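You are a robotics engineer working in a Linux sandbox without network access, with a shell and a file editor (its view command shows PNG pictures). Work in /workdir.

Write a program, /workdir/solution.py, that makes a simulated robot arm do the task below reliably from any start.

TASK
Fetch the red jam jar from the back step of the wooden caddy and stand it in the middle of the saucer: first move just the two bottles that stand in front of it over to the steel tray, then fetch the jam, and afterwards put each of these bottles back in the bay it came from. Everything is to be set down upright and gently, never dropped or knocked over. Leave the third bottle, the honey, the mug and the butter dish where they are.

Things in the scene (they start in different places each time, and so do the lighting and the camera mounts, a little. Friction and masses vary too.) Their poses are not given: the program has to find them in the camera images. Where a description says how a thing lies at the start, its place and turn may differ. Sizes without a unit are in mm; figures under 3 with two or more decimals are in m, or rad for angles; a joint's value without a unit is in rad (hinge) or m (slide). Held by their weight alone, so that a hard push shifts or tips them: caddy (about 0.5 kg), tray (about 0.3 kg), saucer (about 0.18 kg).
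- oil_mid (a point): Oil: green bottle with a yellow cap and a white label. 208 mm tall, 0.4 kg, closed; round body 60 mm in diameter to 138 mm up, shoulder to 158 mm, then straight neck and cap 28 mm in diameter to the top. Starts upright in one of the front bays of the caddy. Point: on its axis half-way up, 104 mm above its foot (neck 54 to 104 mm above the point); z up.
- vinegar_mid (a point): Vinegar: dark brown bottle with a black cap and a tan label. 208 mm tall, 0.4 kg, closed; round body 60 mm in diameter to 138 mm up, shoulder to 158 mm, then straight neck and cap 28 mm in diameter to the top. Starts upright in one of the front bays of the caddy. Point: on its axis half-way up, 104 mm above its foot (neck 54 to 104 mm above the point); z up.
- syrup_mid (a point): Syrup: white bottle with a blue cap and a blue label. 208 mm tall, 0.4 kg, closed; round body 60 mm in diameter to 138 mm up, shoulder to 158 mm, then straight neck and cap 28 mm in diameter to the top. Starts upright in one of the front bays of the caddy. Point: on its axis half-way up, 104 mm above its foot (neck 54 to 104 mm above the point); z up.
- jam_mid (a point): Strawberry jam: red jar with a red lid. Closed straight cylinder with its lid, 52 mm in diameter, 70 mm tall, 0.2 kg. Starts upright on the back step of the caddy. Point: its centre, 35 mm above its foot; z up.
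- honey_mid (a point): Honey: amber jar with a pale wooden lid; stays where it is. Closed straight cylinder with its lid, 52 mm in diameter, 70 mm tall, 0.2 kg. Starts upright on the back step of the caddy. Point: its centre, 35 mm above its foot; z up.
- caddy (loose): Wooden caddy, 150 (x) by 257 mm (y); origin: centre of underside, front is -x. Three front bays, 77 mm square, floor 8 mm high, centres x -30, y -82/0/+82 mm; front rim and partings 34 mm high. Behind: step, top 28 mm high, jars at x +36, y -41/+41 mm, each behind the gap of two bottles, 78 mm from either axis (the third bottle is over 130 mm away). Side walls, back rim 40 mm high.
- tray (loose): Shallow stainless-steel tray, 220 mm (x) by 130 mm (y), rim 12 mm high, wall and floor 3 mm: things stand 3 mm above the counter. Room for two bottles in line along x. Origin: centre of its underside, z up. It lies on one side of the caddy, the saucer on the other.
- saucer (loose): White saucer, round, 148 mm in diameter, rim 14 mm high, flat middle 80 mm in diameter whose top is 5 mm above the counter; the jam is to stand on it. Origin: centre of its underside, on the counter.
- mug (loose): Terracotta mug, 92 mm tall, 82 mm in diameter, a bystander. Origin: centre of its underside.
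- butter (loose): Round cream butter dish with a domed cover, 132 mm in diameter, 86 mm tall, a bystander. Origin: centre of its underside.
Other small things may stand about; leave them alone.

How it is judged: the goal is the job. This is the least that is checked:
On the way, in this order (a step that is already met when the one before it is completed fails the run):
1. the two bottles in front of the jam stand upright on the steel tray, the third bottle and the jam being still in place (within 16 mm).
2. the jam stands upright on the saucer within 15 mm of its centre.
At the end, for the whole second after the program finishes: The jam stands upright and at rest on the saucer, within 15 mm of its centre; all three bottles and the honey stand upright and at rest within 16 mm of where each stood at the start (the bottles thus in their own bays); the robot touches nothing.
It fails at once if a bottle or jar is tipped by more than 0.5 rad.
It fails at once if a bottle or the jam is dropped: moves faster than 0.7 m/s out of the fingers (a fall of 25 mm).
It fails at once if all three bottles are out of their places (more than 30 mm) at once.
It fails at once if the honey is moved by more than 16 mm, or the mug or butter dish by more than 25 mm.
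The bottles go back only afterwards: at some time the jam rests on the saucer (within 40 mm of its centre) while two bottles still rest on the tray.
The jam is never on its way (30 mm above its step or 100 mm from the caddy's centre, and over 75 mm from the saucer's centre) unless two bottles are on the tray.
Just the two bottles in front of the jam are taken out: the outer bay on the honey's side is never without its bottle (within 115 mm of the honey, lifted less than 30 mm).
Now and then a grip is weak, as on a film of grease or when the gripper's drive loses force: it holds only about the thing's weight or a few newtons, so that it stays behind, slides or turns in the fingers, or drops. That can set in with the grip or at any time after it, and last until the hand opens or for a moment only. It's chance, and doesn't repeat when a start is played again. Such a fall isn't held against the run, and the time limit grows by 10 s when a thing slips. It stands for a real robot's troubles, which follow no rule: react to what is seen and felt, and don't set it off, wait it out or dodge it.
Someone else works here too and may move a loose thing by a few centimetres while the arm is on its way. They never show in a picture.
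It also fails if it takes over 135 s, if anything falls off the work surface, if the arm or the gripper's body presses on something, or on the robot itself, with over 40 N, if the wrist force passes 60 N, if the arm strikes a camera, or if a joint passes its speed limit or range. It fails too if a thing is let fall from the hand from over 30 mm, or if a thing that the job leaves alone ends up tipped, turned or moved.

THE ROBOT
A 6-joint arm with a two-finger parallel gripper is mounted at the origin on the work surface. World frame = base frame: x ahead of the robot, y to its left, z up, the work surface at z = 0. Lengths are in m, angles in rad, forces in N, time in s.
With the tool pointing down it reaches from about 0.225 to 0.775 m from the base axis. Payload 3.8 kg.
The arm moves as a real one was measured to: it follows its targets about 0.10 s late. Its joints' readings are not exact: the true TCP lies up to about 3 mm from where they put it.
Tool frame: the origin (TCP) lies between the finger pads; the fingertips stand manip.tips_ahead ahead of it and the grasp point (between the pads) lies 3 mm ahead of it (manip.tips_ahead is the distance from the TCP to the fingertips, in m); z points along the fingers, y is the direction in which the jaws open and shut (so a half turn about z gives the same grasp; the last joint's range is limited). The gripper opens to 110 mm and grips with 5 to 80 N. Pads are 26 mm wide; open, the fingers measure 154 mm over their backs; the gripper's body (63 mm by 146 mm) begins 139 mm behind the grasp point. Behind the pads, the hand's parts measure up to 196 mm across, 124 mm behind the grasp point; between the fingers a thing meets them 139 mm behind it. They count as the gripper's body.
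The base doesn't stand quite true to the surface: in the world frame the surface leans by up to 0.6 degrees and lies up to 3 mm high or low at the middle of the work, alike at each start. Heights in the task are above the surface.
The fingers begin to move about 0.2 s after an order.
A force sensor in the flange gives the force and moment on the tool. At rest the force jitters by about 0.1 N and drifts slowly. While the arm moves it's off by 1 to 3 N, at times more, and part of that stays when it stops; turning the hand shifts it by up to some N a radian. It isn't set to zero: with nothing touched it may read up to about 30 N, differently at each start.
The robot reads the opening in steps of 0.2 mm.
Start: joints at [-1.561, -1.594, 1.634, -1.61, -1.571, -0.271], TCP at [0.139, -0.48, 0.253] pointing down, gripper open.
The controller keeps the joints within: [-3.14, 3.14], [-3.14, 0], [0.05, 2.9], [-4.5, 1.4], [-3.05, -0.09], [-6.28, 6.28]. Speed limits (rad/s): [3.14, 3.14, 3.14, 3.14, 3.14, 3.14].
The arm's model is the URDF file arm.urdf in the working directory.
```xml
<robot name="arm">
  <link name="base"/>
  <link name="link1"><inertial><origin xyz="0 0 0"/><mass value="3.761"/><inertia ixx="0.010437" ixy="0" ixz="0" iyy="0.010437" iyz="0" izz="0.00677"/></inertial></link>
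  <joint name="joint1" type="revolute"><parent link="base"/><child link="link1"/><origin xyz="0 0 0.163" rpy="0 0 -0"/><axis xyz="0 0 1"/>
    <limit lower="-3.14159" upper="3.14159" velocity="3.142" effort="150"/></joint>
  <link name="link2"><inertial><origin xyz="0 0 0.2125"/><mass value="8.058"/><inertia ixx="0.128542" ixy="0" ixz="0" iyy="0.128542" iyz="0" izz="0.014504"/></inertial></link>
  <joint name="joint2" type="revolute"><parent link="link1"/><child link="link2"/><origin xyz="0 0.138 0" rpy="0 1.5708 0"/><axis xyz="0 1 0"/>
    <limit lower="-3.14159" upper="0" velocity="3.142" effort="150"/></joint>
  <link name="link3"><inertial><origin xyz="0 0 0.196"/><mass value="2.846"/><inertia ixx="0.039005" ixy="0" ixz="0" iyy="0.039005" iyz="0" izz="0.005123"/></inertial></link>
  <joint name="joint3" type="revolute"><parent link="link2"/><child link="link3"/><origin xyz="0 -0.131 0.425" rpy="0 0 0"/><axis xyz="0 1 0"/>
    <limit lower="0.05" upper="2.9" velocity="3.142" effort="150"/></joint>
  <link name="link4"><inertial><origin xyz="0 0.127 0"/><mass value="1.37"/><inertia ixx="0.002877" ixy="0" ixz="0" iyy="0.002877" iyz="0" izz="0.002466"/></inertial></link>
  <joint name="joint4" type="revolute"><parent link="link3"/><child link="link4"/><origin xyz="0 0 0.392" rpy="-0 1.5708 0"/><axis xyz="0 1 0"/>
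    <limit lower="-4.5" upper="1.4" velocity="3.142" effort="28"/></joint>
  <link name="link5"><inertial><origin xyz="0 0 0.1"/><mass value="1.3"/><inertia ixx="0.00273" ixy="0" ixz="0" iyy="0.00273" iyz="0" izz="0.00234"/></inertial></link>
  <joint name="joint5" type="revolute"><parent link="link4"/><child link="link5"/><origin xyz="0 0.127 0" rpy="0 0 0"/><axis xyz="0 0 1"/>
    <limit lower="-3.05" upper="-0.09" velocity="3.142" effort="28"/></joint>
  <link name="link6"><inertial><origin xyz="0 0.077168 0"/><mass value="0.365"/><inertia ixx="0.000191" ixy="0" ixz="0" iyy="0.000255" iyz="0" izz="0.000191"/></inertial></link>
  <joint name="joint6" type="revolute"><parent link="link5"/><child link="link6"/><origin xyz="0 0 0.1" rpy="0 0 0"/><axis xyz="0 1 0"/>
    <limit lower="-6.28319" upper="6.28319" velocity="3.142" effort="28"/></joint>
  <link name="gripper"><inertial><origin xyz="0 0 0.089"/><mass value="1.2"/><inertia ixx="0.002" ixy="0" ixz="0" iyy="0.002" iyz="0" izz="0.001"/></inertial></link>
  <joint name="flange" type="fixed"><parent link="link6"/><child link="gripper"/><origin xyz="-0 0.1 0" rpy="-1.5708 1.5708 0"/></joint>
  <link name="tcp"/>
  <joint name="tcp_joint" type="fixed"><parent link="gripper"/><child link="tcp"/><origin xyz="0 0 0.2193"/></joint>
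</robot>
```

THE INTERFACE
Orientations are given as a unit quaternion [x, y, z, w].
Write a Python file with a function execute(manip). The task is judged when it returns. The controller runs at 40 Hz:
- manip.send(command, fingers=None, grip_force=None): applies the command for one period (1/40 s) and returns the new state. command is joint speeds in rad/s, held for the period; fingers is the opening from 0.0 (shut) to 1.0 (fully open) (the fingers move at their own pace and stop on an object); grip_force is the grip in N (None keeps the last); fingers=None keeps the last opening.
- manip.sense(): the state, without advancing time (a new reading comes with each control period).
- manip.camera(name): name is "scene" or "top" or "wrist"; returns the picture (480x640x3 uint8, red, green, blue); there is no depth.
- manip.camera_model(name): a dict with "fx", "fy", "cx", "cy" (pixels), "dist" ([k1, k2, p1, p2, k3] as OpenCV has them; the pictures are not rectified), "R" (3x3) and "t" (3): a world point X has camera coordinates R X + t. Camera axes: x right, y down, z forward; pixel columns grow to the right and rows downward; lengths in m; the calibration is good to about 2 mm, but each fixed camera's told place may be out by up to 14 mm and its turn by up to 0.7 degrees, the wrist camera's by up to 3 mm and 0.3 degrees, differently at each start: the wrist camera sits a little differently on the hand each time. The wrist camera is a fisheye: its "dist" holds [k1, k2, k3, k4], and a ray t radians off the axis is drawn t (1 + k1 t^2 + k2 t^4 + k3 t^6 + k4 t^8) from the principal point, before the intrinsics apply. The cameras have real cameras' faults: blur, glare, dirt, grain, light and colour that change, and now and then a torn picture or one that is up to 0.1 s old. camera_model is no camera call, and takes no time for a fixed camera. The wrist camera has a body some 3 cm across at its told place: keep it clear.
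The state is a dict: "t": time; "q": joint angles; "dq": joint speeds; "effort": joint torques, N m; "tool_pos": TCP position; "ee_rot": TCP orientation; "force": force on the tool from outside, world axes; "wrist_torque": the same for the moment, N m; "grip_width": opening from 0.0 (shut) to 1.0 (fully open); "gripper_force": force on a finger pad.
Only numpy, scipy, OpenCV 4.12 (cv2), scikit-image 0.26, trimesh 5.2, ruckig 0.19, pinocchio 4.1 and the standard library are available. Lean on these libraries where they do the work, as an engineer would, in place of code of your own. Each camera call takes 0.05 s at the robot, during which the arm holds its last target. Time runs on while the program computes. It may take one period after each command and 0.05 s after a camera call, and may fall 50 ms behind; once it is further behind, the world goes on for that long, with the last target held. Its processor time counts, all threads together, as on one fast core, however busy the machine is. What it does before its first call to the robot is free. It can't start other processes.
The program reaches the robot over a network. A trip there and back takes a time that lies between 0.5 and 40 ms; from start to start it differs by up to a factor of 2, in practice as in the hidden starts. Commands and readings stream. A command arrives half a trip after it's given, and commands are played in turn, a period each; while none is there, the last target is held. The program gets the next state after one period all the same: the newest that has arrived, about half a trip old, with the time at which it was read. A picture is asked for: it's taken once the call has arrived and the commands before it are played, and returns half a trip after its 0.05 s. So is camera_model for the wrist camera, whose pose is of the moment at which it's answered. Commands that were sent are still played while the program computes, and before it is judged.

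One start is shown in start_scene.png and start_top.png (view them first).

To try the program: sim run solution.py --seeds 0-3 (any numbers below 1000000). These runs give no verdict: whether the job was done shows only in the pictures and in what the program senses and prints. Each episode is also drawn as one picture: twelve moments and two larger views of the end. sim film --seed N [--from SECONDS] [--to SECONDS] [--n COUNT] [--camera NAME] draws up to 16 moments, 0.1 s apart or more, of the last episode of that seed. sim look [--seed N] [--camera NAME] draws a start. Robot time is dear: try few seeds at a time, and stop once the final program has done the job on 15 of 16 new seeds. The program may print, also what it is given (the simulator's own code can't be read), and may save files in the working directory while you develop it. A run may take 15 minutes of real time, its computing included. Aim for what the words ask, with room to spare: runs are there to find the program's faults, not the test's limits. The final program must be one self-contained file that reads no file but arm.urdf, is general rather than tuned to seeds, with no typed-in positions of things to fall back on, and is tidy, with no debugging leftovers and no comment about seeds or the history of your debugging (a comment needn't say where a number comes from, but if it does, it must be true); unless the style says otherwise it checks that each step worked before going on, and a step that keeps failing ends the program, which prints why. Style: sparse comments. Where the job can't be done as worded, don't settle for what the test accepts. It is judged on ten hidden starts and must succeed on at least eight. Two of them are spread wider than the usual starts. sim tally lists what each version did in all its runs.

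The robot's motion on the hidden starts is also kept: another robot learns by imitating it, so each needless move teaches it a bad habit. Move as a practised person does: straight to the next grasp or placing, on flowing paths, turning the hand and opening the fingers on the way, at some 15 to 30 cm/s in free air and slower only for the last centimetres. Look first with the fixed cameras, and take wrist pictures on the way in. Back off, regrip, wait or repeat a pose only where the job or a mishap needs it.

View /workdir/start_scene.png

View /workdir/start_top.png

```bash
cd /workdir; ls -la; sim --help; sim run --help; sim look --help; sim film --help; nproc; python -V
```

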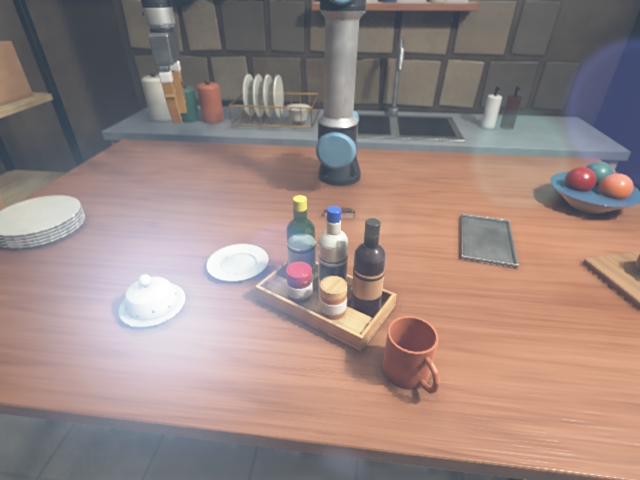

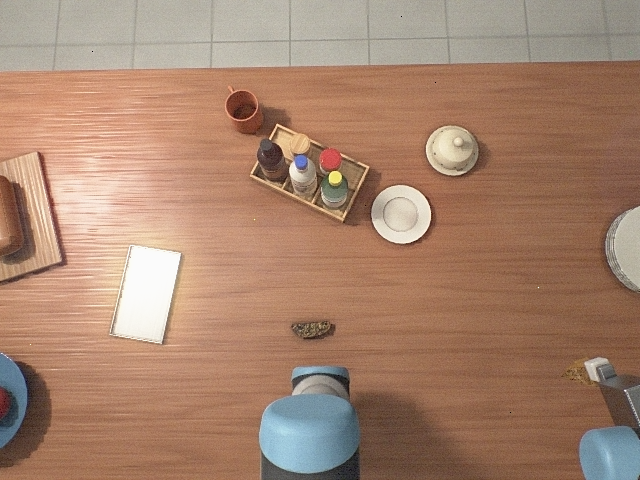

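```text
total 828
drwxr-xr-x  3 agent agent   4096 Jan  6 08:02 .
drwxr-xr-x 23 root  root    4096 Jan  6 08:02 ..
-rw-r--r--  1 agent agent   2853 Jan  1  1970 arm.urdf
drwxr-xr-x  2 agent agent   4096 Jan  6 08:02 pics
-rw-r--r--  1 agent agent 297373 Jan  1  1970 start_scene.png
-rw-r--r--  1 agent agent 529445 Jan  1  1970 start_top.png
usage: sim [-h] {run,look,film,tally} ...

positional arguments:
  {run,look,film,tally}

options:
  -h, --help            show this help message and exit
usage: sim run [-h] [--seeds SEEDS] [--film] program

positional arguments:
  program

options:
  -h, --help     show this help message and exit
  --seeds SEEDS
  --film
usage: sim look [-h] [--seed SEED] [--camera CAMERA]

options:
  -h, --help       show this help message and exit
  --seed SEED
  --camera CAMERA
usage: sim film [-h] [--seed SEED] [--from START] [--to STOP] [--n N]
                [--camera CAMERA]

options:
  -h, --help       show this help message and exit
  --seed SEED
  --from START
  --to STOP
  --n N
  --camera CAMERA
4
Python 3.13.15
```

```bash
cd /workdir; for s in 0 1 2; do sim look --seed $s --camera top; done; sim look --seed 0 --camera wrist; sim look --seed 0; ls -la pics; sim tally; which python; python -c "import cv2,ruckig,pinocchio,scipy;print(scipy.__version__)"; python -c "import matplotlib"
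```

```text
picture: /workdir/pics/look_1.png
picture: /workdir/pics/look_2.png
picture: /workdir/pics/look_3.png
picture: /workdir/pics/look_4.png
picture: /workdir/pics/look_5.png
total 2376
drwxr-xr-x 2 agent agent   4096 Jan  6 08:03 .
drwxr-xr-x 3 agent agent   4096 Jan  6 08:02 ..
-rw-r--r-- 1 agent agent 295170 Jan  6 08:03 look_1.png
-rw-r--r-- 1 agent agent 330860 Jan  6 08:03 look_2.png
-rw-r--r-- 1 agent agent 653503 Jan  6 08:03 look_3.png
-rw-r--r-- 1 agent agent 500553 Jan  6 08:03 look_4.png
-rw-r--r-- 1 agent agent 632721 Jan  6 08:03 look_5.png
no runs yet
/bin/python
1.16.1
Traceback (most recent call last):
  File "<string>", line 1, in <module>
    import matplotlib
ModuleNotFoundError: No module named 'matplotlib'
```

View /workdir/pics/look_1.png

View /workdir/pics/look_2.png

View /workdir/pics/look_3.png

View /workdir/pics/look_4.png

View /workdir/pics/look_5.png

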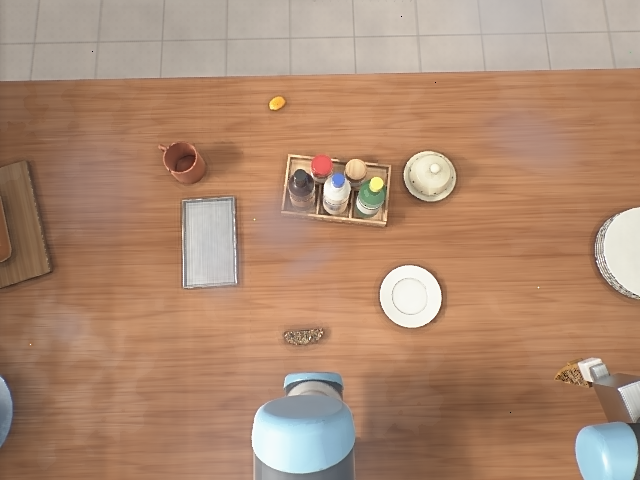

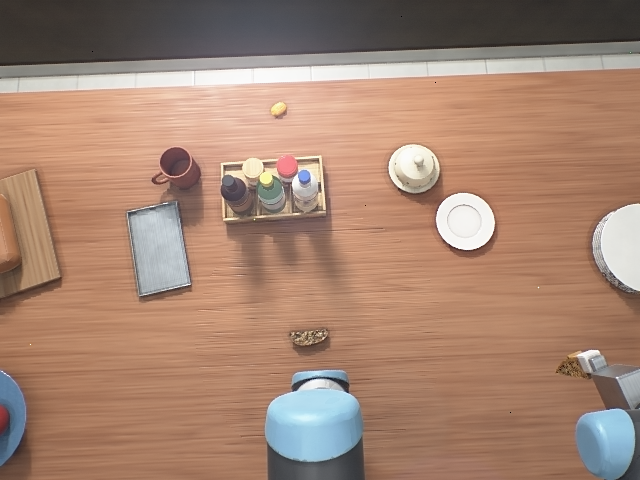

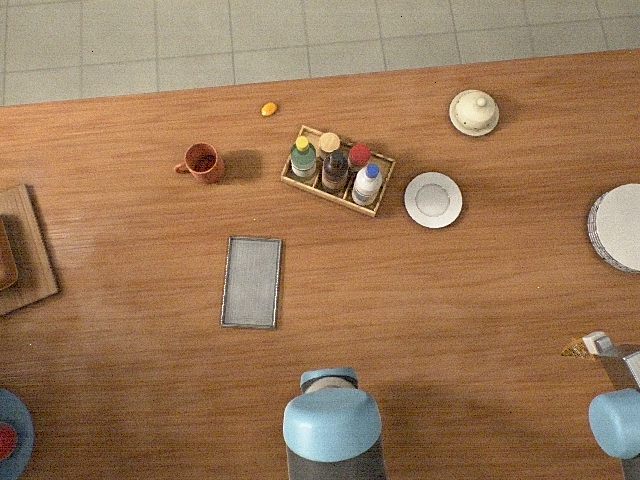

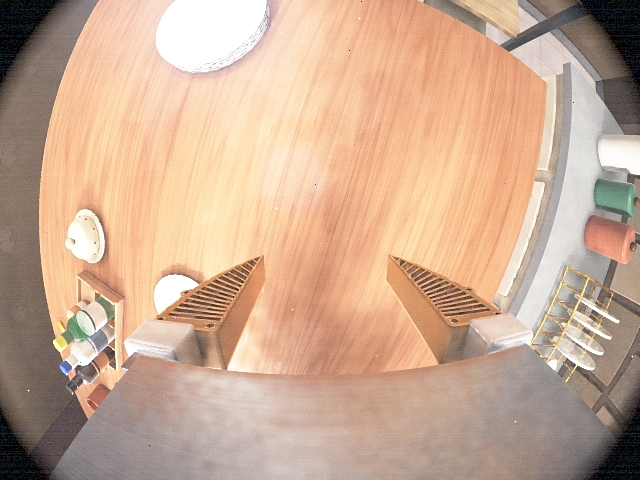

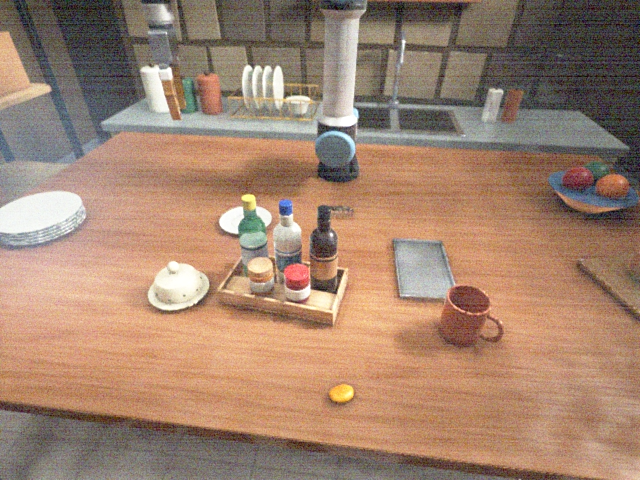

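```bash
cd /workdir; mkdir -p data dev; cat > dev/cap.py <<'E'
import numpy as np, pickle, os, time
def execute(manip):
    d={}
    d['s']=manip.sense()
    for n in ('top','scene','wrist'):
        d[n]=[manip.camera(n) for _ in range(3 if n!='wrist' else 1)]
        d[n+'_m']=manip.camera_model(n)
    d['s2']=manip.sense()
    k=len(os.listdir('/workdir/data'))
    pickle.dump(d,open('/workdir/data/c%d_%d.pkl'%(k,os.getpid()),'wb'))
    print(k,manip.tips_ahead,d['s'],d['s2']['t'],[ (n,d[n+'_m']) for n in ('top','scene','wrist')], [a for a in dir(manip) if a[0]!='_'], os.getcwd())
E
time sim run dev/cap.py --seeds 0-1; ls data pics
```

```text
seed 0: ran (1.68 s)
  peaks (forces smoothed over 0.04 s; joint_speed as a share of its limit): {'wrist_N': 0.04, 'joint_speed': 0.0}
  printed:
    1 0.022 {'t': 0.0, 'q': array([-1.561308, -1.594296,  1.633812, -1.610304, -1.5708  , -0.271308]), 'dq': array([ 0.00069775, -0.00052375, -0.00188691, -0.00118269, -0.00179169,
           -0.00033502]), 'effort': array([ 3.42817311e-02, -2.36081100e+01, -2.45599569e+01, -2.81621242e+00,
            4.61703435e-03,  3.61860799e-03]), 'tool_pos': array([ 0.1385633 , -0.48041179,  0.25309558]), 'ee_rot': array([ 6.01198439e-01,  7.99099767e-01,  2.18503296e-06, -3.99156839e-06]), 'force': array([  3.67185944,   6.81402076, -11.39796454]), 'wrist_torque': array([ 0.23540291, -0.23489824, -0.06309888]), 'gripper_force': 0.0, 'grip_width': 0.9993846153846154} 0.3833 [('top', {'fx': 493.37, 'fy': 493.37, 'cx': 316.42, 'cy': 217.2, 'dist': array([0., 0., 0., 0., 0.]), 'R': array([[-0.03073455, -0.99952607,  0.00173798],
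           [-0.97645821,  0.02965373, -0.21365866],
           [ 0.21350586, -0.00826377, -0.97690683]]), 't': array([0.00353428, 0.55779816, 1.11635805])}), ('scene', {'fx': 380.1, 'fy': 380.1, 'cx': 319.6, 'cy': 242.3, 'dist': array([0., 0., 0., 0., 0.]), 'R': array([[-0.12178357,  0.99252955,  0.00733864],
           [ 0.57974187,  0.07713192, -0.81114119],
           [-0.80564764, -0.09452915, -0.58480434]]), 't': array([ 0.06172672, -0.2342255 ,  1.3672998 ])}), ('wrist', {'fx': 265.145, 'fy': 265.475, 'cx': 315.96, 'cy': 238.75, 'dist': array([-1.84e-02, -1.22e-03, -1.33e-03,  4.00e-05]), 'R': array([[-9.60878782e-01, -2.76968640e-01, -5.82166857e-04],
           [-2.69222732e-01,  9.33508374e-01,  2.36814772e-01],
           [-6.50468077e-02,  2.27707022e-01, -9.71554643e-01]]), 't': array([0.0093887 , 0.45442406, 0.57595391])})] ['PlanningError', 'camera', 'camera_model', 'send', 'sense', 'tips_ahead'] /workdir
seed 1: ran (1.67 s)
  peaks (forces smoothed over 0.04 s; joint_speed as a share of its limit): {'wrist_N': 0.04, 'joint_speed': 0.0}
  printed:
    0 0.022 {'t': 0.0, 'q': array([-1.561296, -1.594296,  1.6338  , -1.610304, -1.5708  , -0.271296]), 'dq': array([-0.00065305,  0.00042847, -0.00159881, -0.00045102,  0.00196716,
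            0.00136938]), 'effort': array([ 3.62453615e-02, -2.36199840e+01, -2.45554752e+01, -2.81486767e+00,
            1.46232578e-02,  8.42896542e-03]), 'tool_pos': array([ 0.1385691 , -0.48041415,  0.25310148]), 'ee_rot': array([ 6.01198439e-01,  7.99099767e-01, -2.57512819e-06, -3.39017193e-07]), 'force': array([ 0.94750473, -6.66946948, -2.94379955]), 'wrist_torque': array([-0.06929631,  0.00432522, -0.0099785 ]), 'gripper_force': 0.0, 'grip_width': 0.9993846153846154} 0.375 [('top', {'fx': 493.37, 'fy': 493.37, 'cx': 316.42, 'cy': 217.2, 'dist': array([0., 0., 0., 0., 0.]), 'R': array([[-0.03923747, -0.99917632, -0.01034879],
           [-0.97427504,  0.04055565, -0.22168306],
           [ 0.22192017,  0.00138429, -0.97506386]]), 't': array([0.03348708, 0.54283108, 1.13187663])}), ('scene', {'fx': 380.1, 'fy': 380.1, 'cx': 319.6, 'cy': 242.3, 'dist': array([0., 0., 0., 0., 0.]), 'R': array([[-0.08402223,  0.99644245,  0.00653594],
           [ 0.56233741,  0.05283037, -0.82521851],
           [-0.82262805, -0.06566129, -0.56477578]]), 't': array([ 0.03492767, -0.24235129,  1.35177123])}), ('wrist', {'fx': 265.145, 'fy': 265.475, 'cx': 315.96, 'cy': 238.75, 'dist': array([-1.84e-02, -1.22e-03, -1.33e-03,  4.00e-05]), 'R': array([[-9.60878782e-01, -2.76968640e-01, -5.82166857e-04],
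           [-2.69222732e-01,  9.33508374e-01,  2.36814772e-01],
           [-6.50468077e-02,  2.27707022e-01, -9.71554643e-01]]), 't': array([0.00939001, 0.45442358, 0.57595631])})] ['PlanningError', 'camera', 'camera_model', 'send', 'sense', 'tips_ahead'] /workdir
2 run
data:
c0_1257.pkl
c1_1255.pkl

pics:
look_1.png
look_2.png
look_3.png
look_4.png
look_5.png

real	0m5.119s
user	0m0.024s
sys	0m0.012s
```

```bash
cd /workdir; rm data/*; sed -i 's/^    print(k.*$/    print(name)/; s/^    k=len.*$/    name="%.4f"%abs(d["top_m"]["t"][0]+d["top_m"]["t"][1])/; s#c%d_%d.pkl.%(k,os.getpid())#c%s.pkl'"'"'%name#' dev/cap.py; tail -4 dev/cap.py; sim run dev/cap.py --seeds 0-19 | grep -v peaks | grep -v printed | paste - - > dev/names.txt; cat dev/names.txt
python - <<'E'
import re,os,pickle,cv2,numpy as np
for l in open('dev/names.txt'):
    m=re.match(r'seed (\d+).*\s([\d.]+)$',l.strip())
    if m: os.rename('data/c%s.pkl'%m[2],'data/s%02d.pkl'%int(m[1]))
D=[pickle.load(open('data/s%02d.pkl'%i,'rb')) for i in range(20)]
for n,sl in (('top',np.s_[50:380,90:560]),('scene',np.s_[130:430,110:560])):
    im=np.vstack([np.hstack([D[r*4+c][n][0][sl] for c in range(4)]) for r in range(5)])
    cv2.imwrite('dev/all_%s.png'%n,im[...,::-1])
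E
```

```text
    d['s2']=manip.sense()
    name="%.4f"%abs(d["top_m"]["t"][0]+d["top_m"]["t"][1])
    pickle.dump(d,open('/workdir/data/c%s.pkl'%name,'wb'))
    print(name)
seed 0: ran (1.68 s)	    0.5613
seed 1: ran (1.67 s)	    0.5763
seed 2: ran (1.67 s)	    0.6093
seed 3: ran (1.69 s)	    0.5318
seed 4: ran (1.68 s)	    0.5095
seed 5: ran (1.69 s)	    0.5906
seed 6: ran (1.67 s)	    0.5305
seed 7: ran (1.69 s)	    0.4971
seed 8: ran (1.67 s)	    0.5858
seed 9: ran (1.68 s)	    0.5930
seed 10: ran (1.68 s)	    0.5048
seed 11: ran (1.7 s)	    0.5165
seed 12: ran (1.68 s)	    0.5898
seed 13: ran (1.69 s)	    0.5700
seed 14: ran (1.68 s)	    0.5172
seed 15: ran (1.67 s)	    0.5356
seed 16: ran (1.69 s)	    0.4997
seed 17: ran (1.68 s)	    0.5477
seed 18: ran (1.68 s)	    0.5367
seed 19: ran (1.67 s)	    0.5790
20 run
```

View /workdir/dev/all_top.png

View /workdir/dev/all_scene.png

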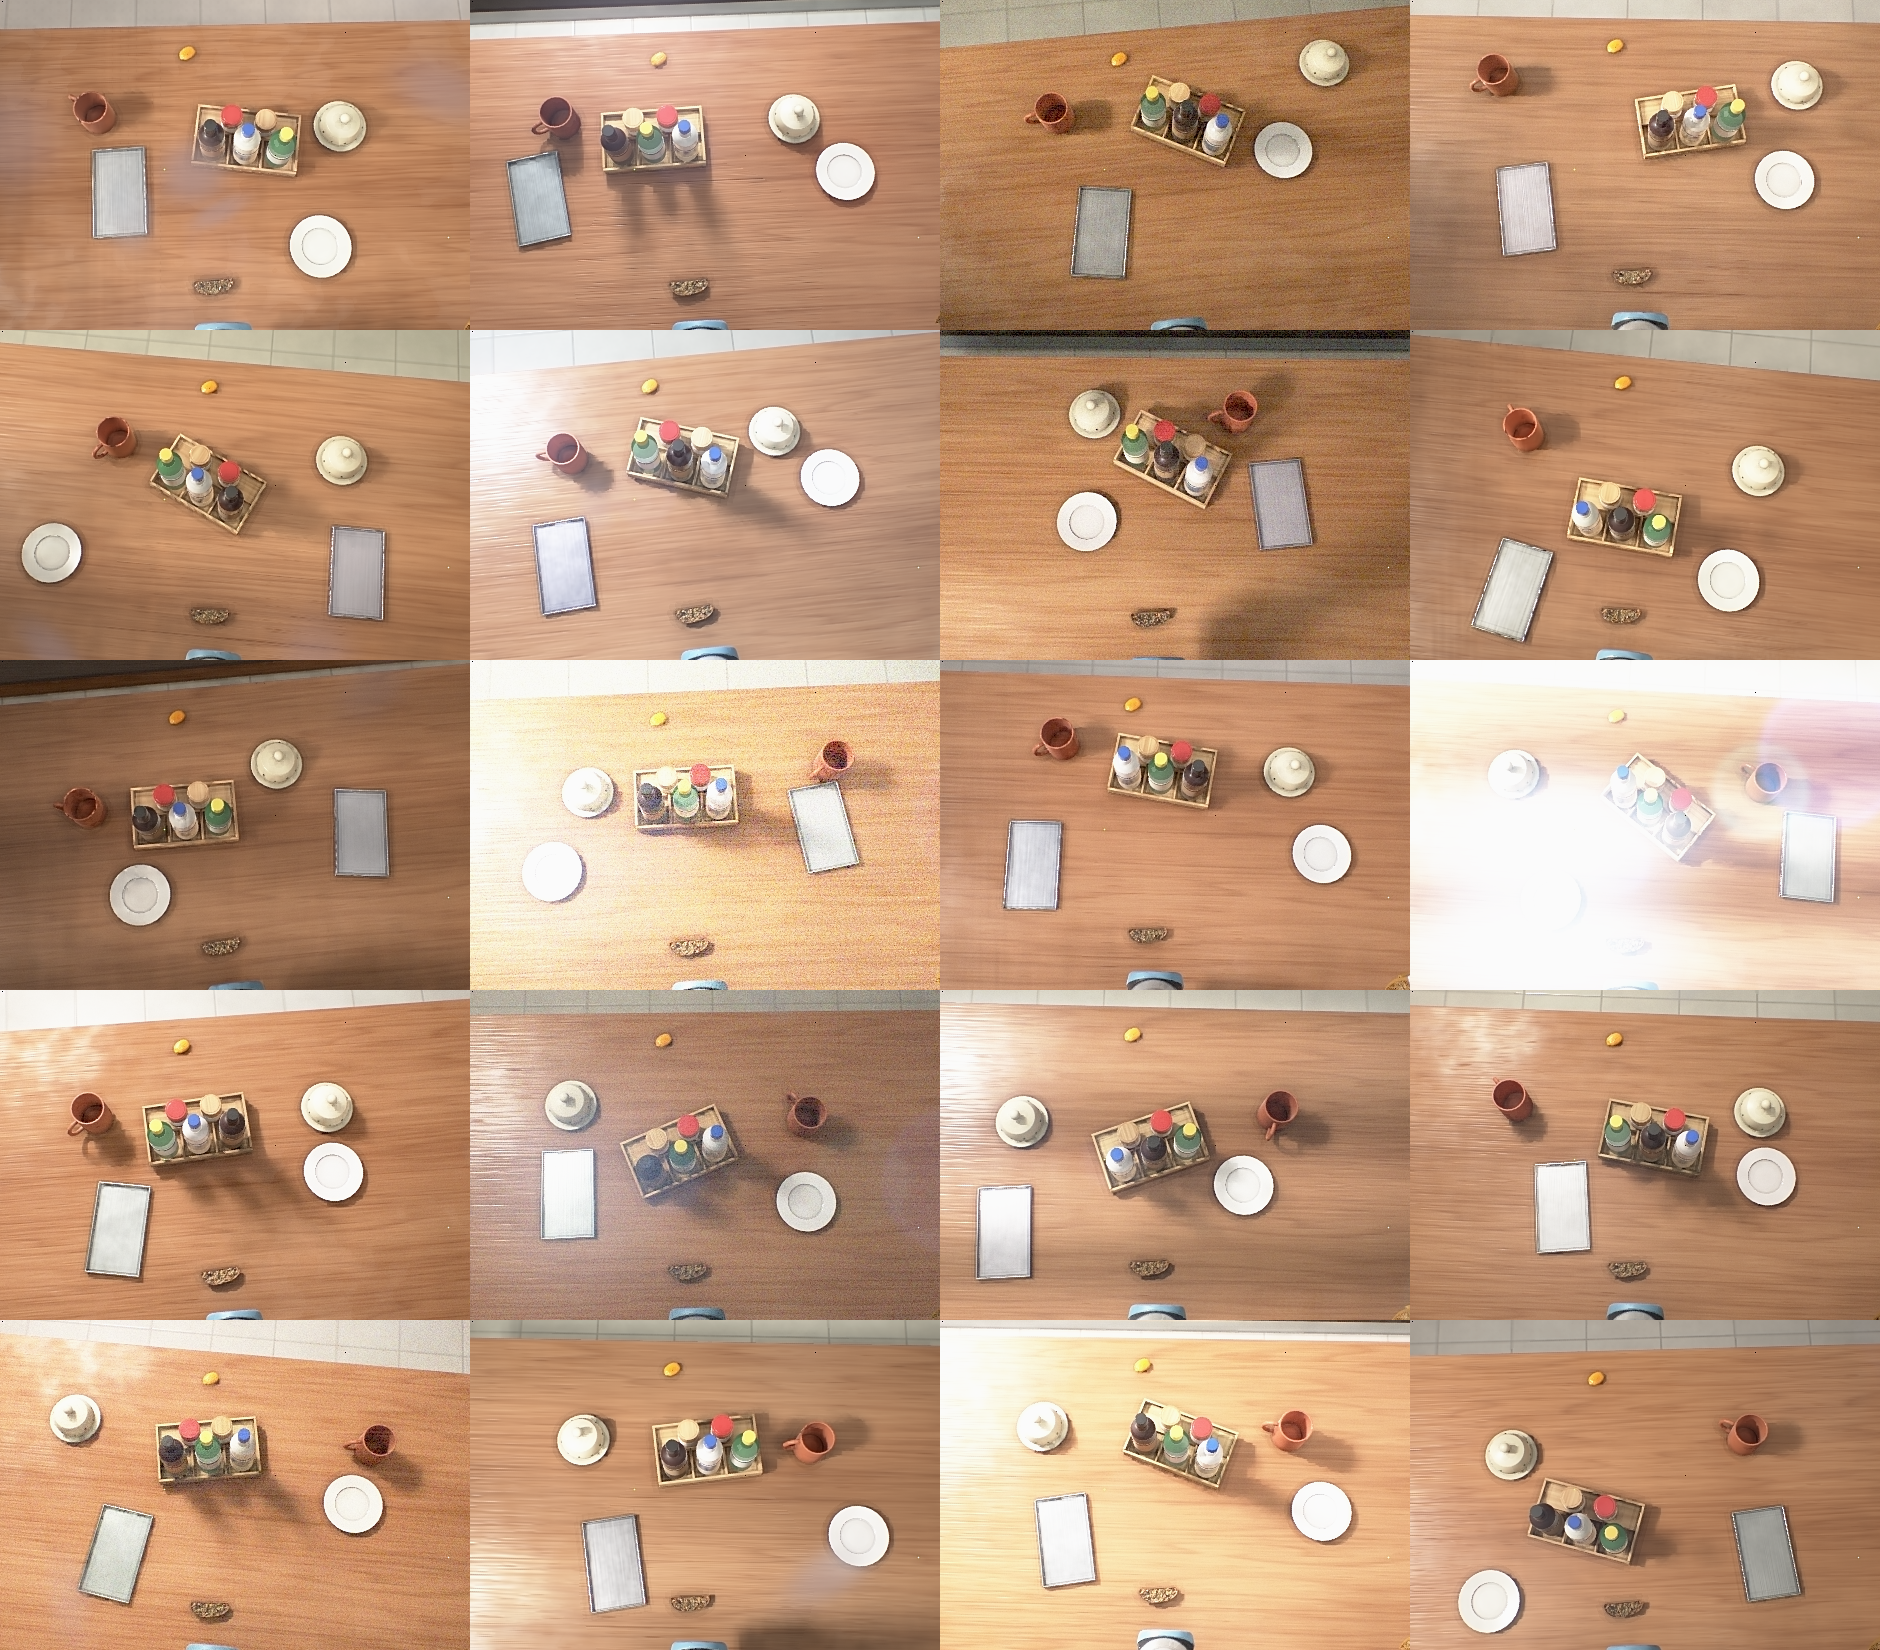

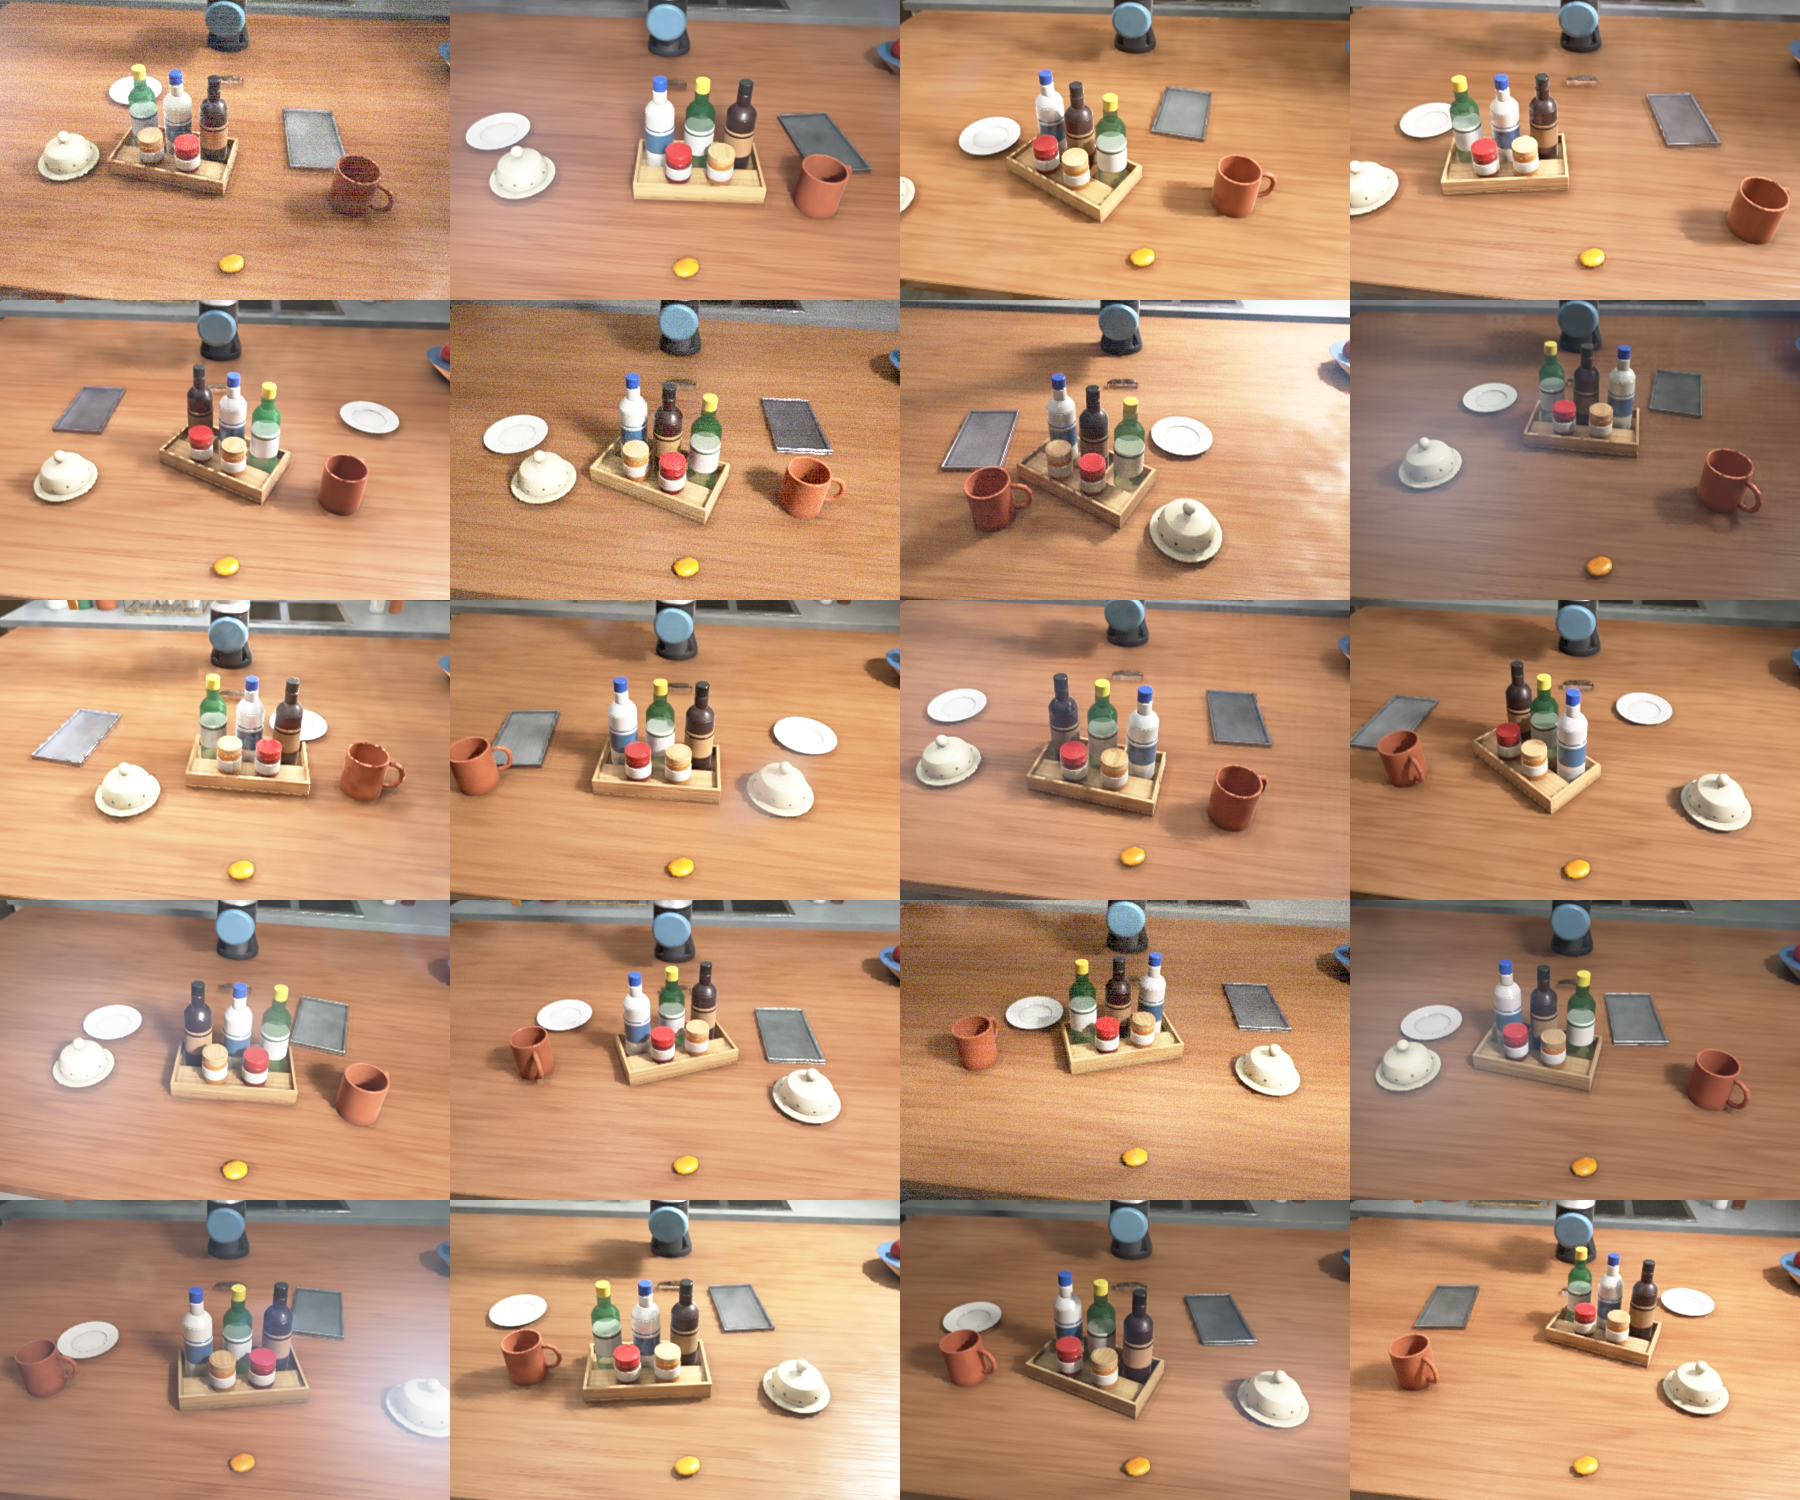

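```bash
cd /workdir; python - <<'E'
import pickle,cv2,numpy as np
from scipy.spatial.transform import Rotation as Ro
D=[pickle.load(open('data/s%02d.pkl'%i,'rb')) for i in range(20)]
d=D[10]
a=cv2.resize(d['scene'][0][150:350,190:490],None,fx=4,fy=4,interpolation=cv2.INTER_CUBIC)
b=cv2.resize(d['top'][0][100:320,130:430],None,fx=4,fy=4,interpolation=cv2.INTER_CUBIC)
cv2.imwrite('dev/z.png',np.vstack([a,b])[...,::-1])
cv2.imwrite('dev/z2.png',np.vstack([np.hstack(D[11]['top']),np.hstack([D[i]['wrist'][0] for i in (1,2,3)]),np.hstack([D[i]['wrist'][0] for i in (4,5,6)])])[...,::-1])
for d in D[:8]:
    m=d['wrist_m'];s=d['s2'];R=Ro.from_quat(s['ee_rot']).as_matrix()
    print(R.T@(-m['R'].T@m['t']-s['tool_pos']),(R.T@m['R'].T).round(4).ravel(), (-d['top_m']['R'].T@d['top_m']['t']).round(3),(-d['scene_m']['R'].T@d['scene_m']['t']).round(3),s['t'])
E
```

View /workdir/dev/z.png

View /workdir/dev/z2.png

```text
[-0.07790001  0.00902253 -0.19886031] [ 2.000e-04  9.716e-01  2.368e-01 -1.000e+00  0.000e+00  6.000e-04
  6.000e-04 -2.368e-01  9.716e-01] [ 0.306 -0.004  1.21 ] [1.245 0.086 0.609] 0.3833
[-0.07789816  0.00902438 -0.19887148] [ 2.000e-04  9.716e-01  2.368e-01 -1.000e+00  0.000e+00  6.000e-04
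  6.000e-04 -2.368e-01  9.716e-01] [0.279 0.01  1.224] [1.251 0.067 0.563] 0.375
[-0.0778927   0.00903173 -0.1988682 ] [ 1.000e-04  9.716e-01  2.368e-01 -1.000e+00  0.000e+00  6.000e-04
  6.000e-04 -2.368e-01  9.716e-01] [0.297 0.023 1.239] [1.262 0.099 0.587] 0.375
[-0.07789556  0.0090238  -0.19886368] [ 2.000e-04  9.716e-01  2.368e-01 -1.000e+00  0.000e+00  6.000e-04
  6.000e-04 -2.368e-01  9.716e-01] [0.31  0.007 1.238] [1.263 0.085 0.589] 0.3917
[-0.0778999   0.00902396 -0.19885608] [ 2.000e-04  9.716e-01  2.368e-01 -1.000e+00  0.000e+00  6.000e-04
  6.000e-04 -2.368e-01  9.716e-01] [ 0.282 -0.004  1.224] [1.26  0.108 0.595] 0.3833
[-0.07789268  0.00902392 -0.19886658] [ 2.000e-04  9.716e-01  2.368e-01 -1.000e+00  0.000e+00  6.000e-04
  6.000e-04 -2.368e-01  9.716e-01] [0.293 0.019 1.214] [1.255 0.079 0.592] 0.3917
[-0.07789529  0.00902399 -0.19886212] [ 2.000e-04  9.716e-01  2.368e-01 -1.000e+00  0.000e+00  6.000e-04
  6.000e-04 -2.368e-01  9.716e-01] [ 0.317 -0.005  1.223] [1.248 0.087 0.601] 0.375
[-0.07790064  0.00902586 -0.19885718] [ 2.000e-04  9.716e-01  2.368e-01 -1.000e+00  0.000e+00  6.000e-04
  6.000e-04 -2.368e-01  9.716e-01] [ 0.274 -0.004  1.21 ] [1.237 0.075 0.565] 0.3917
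```

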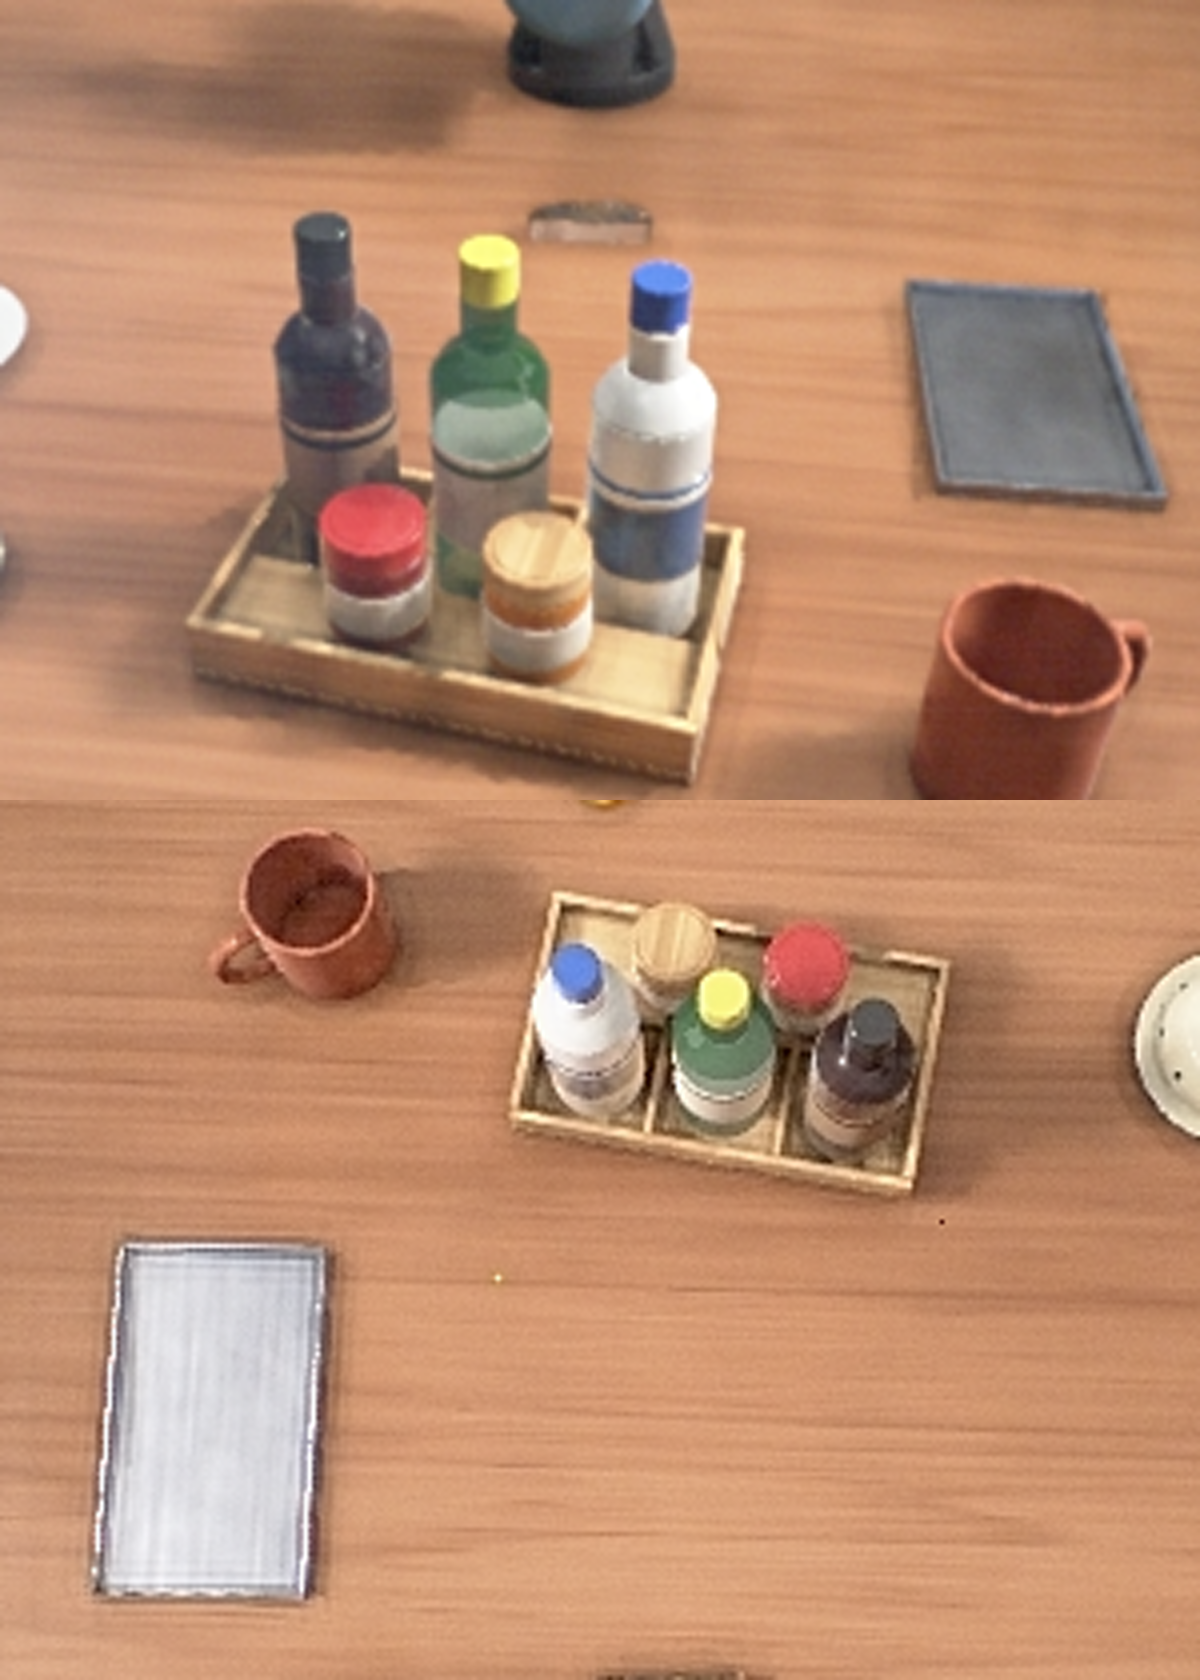

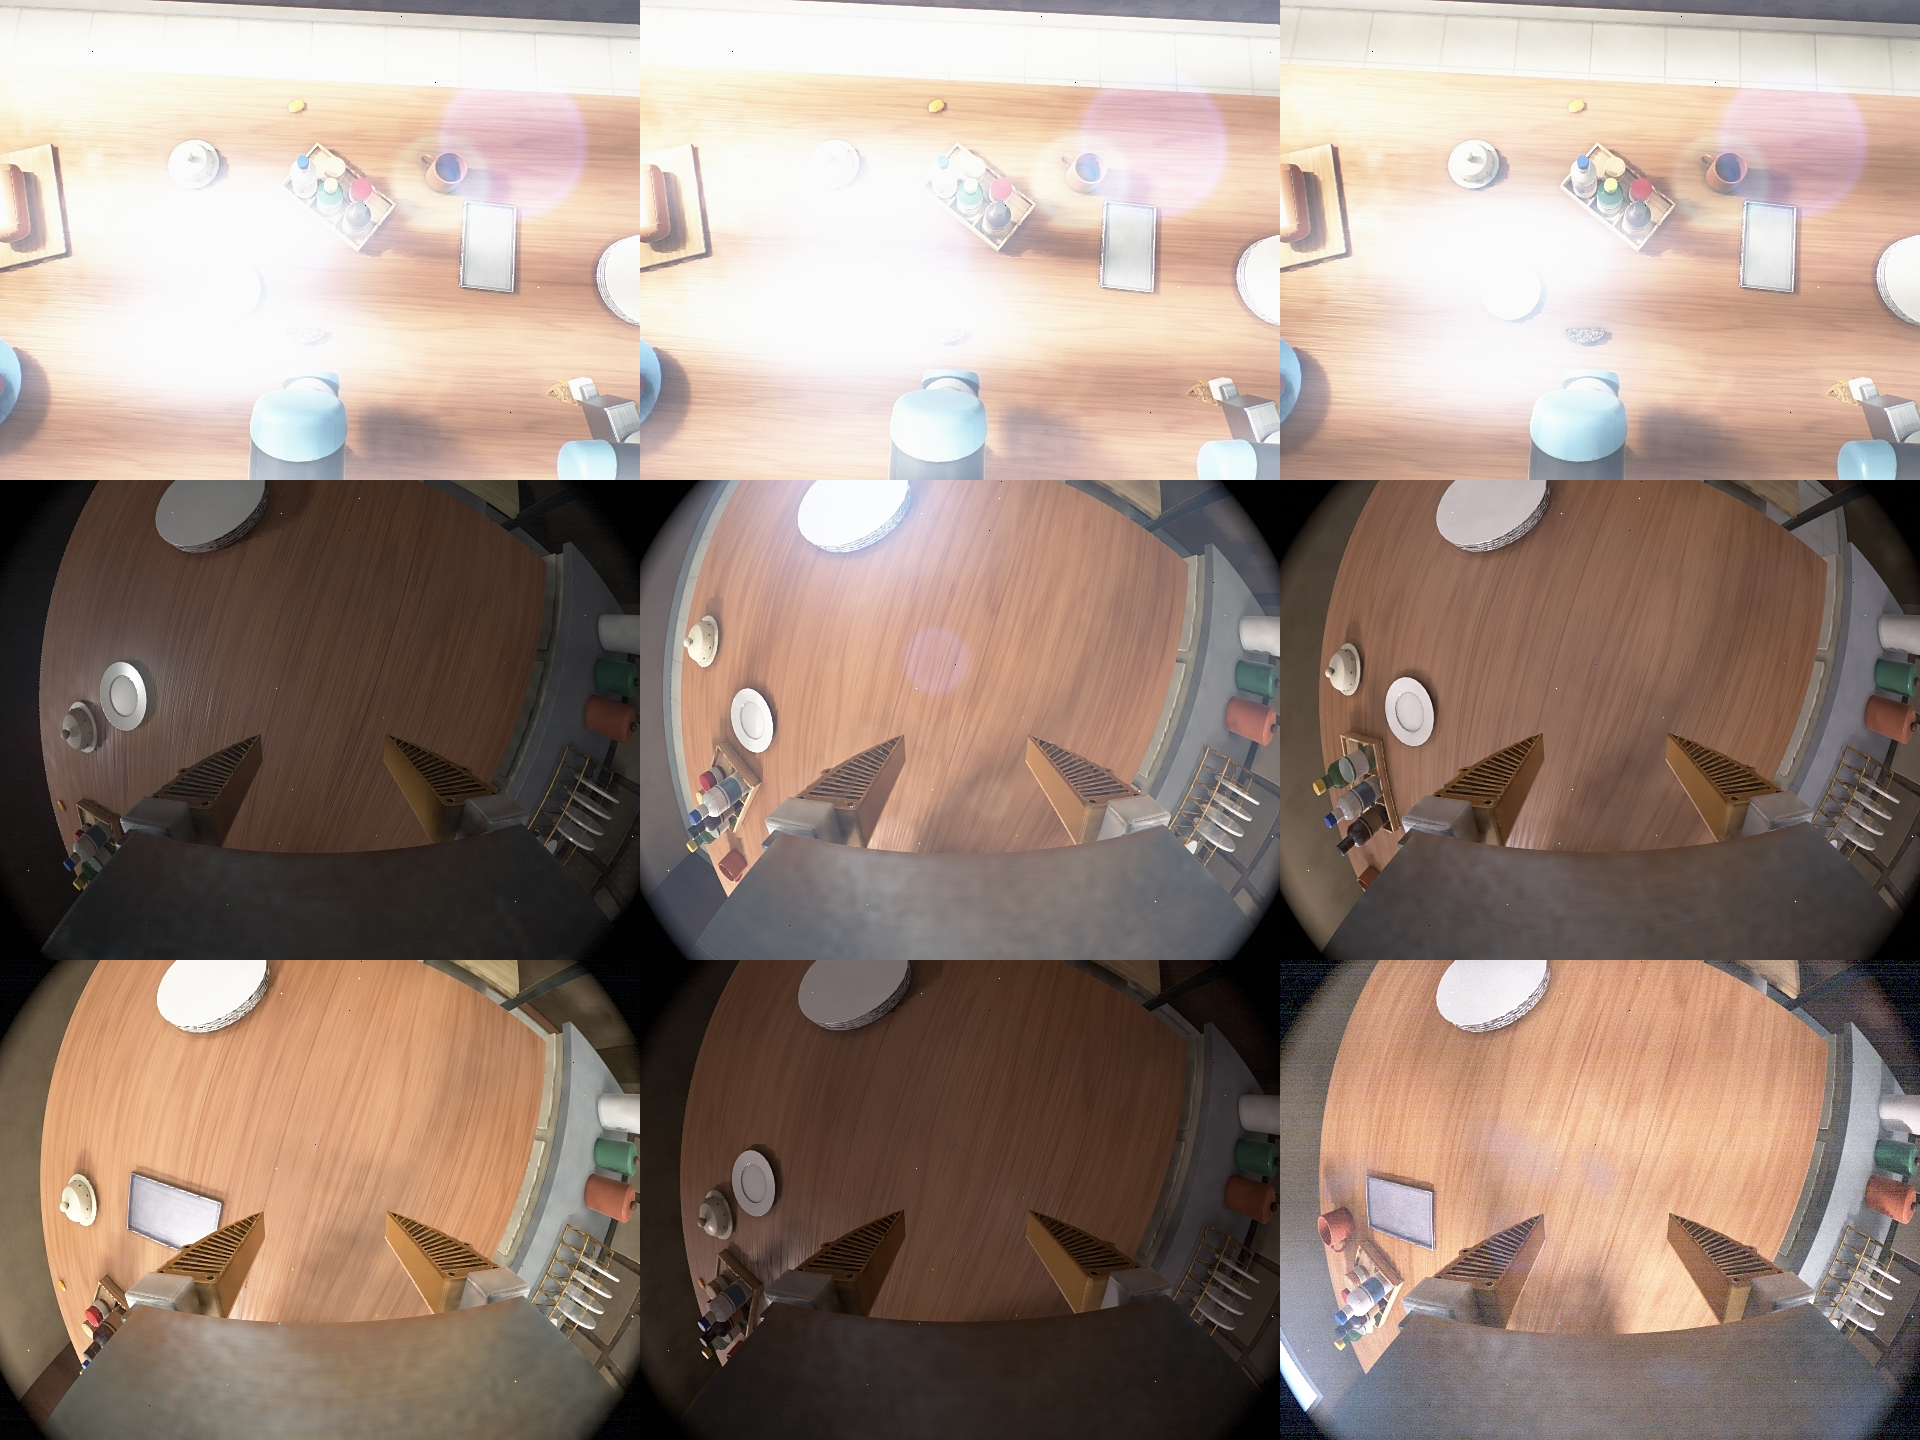

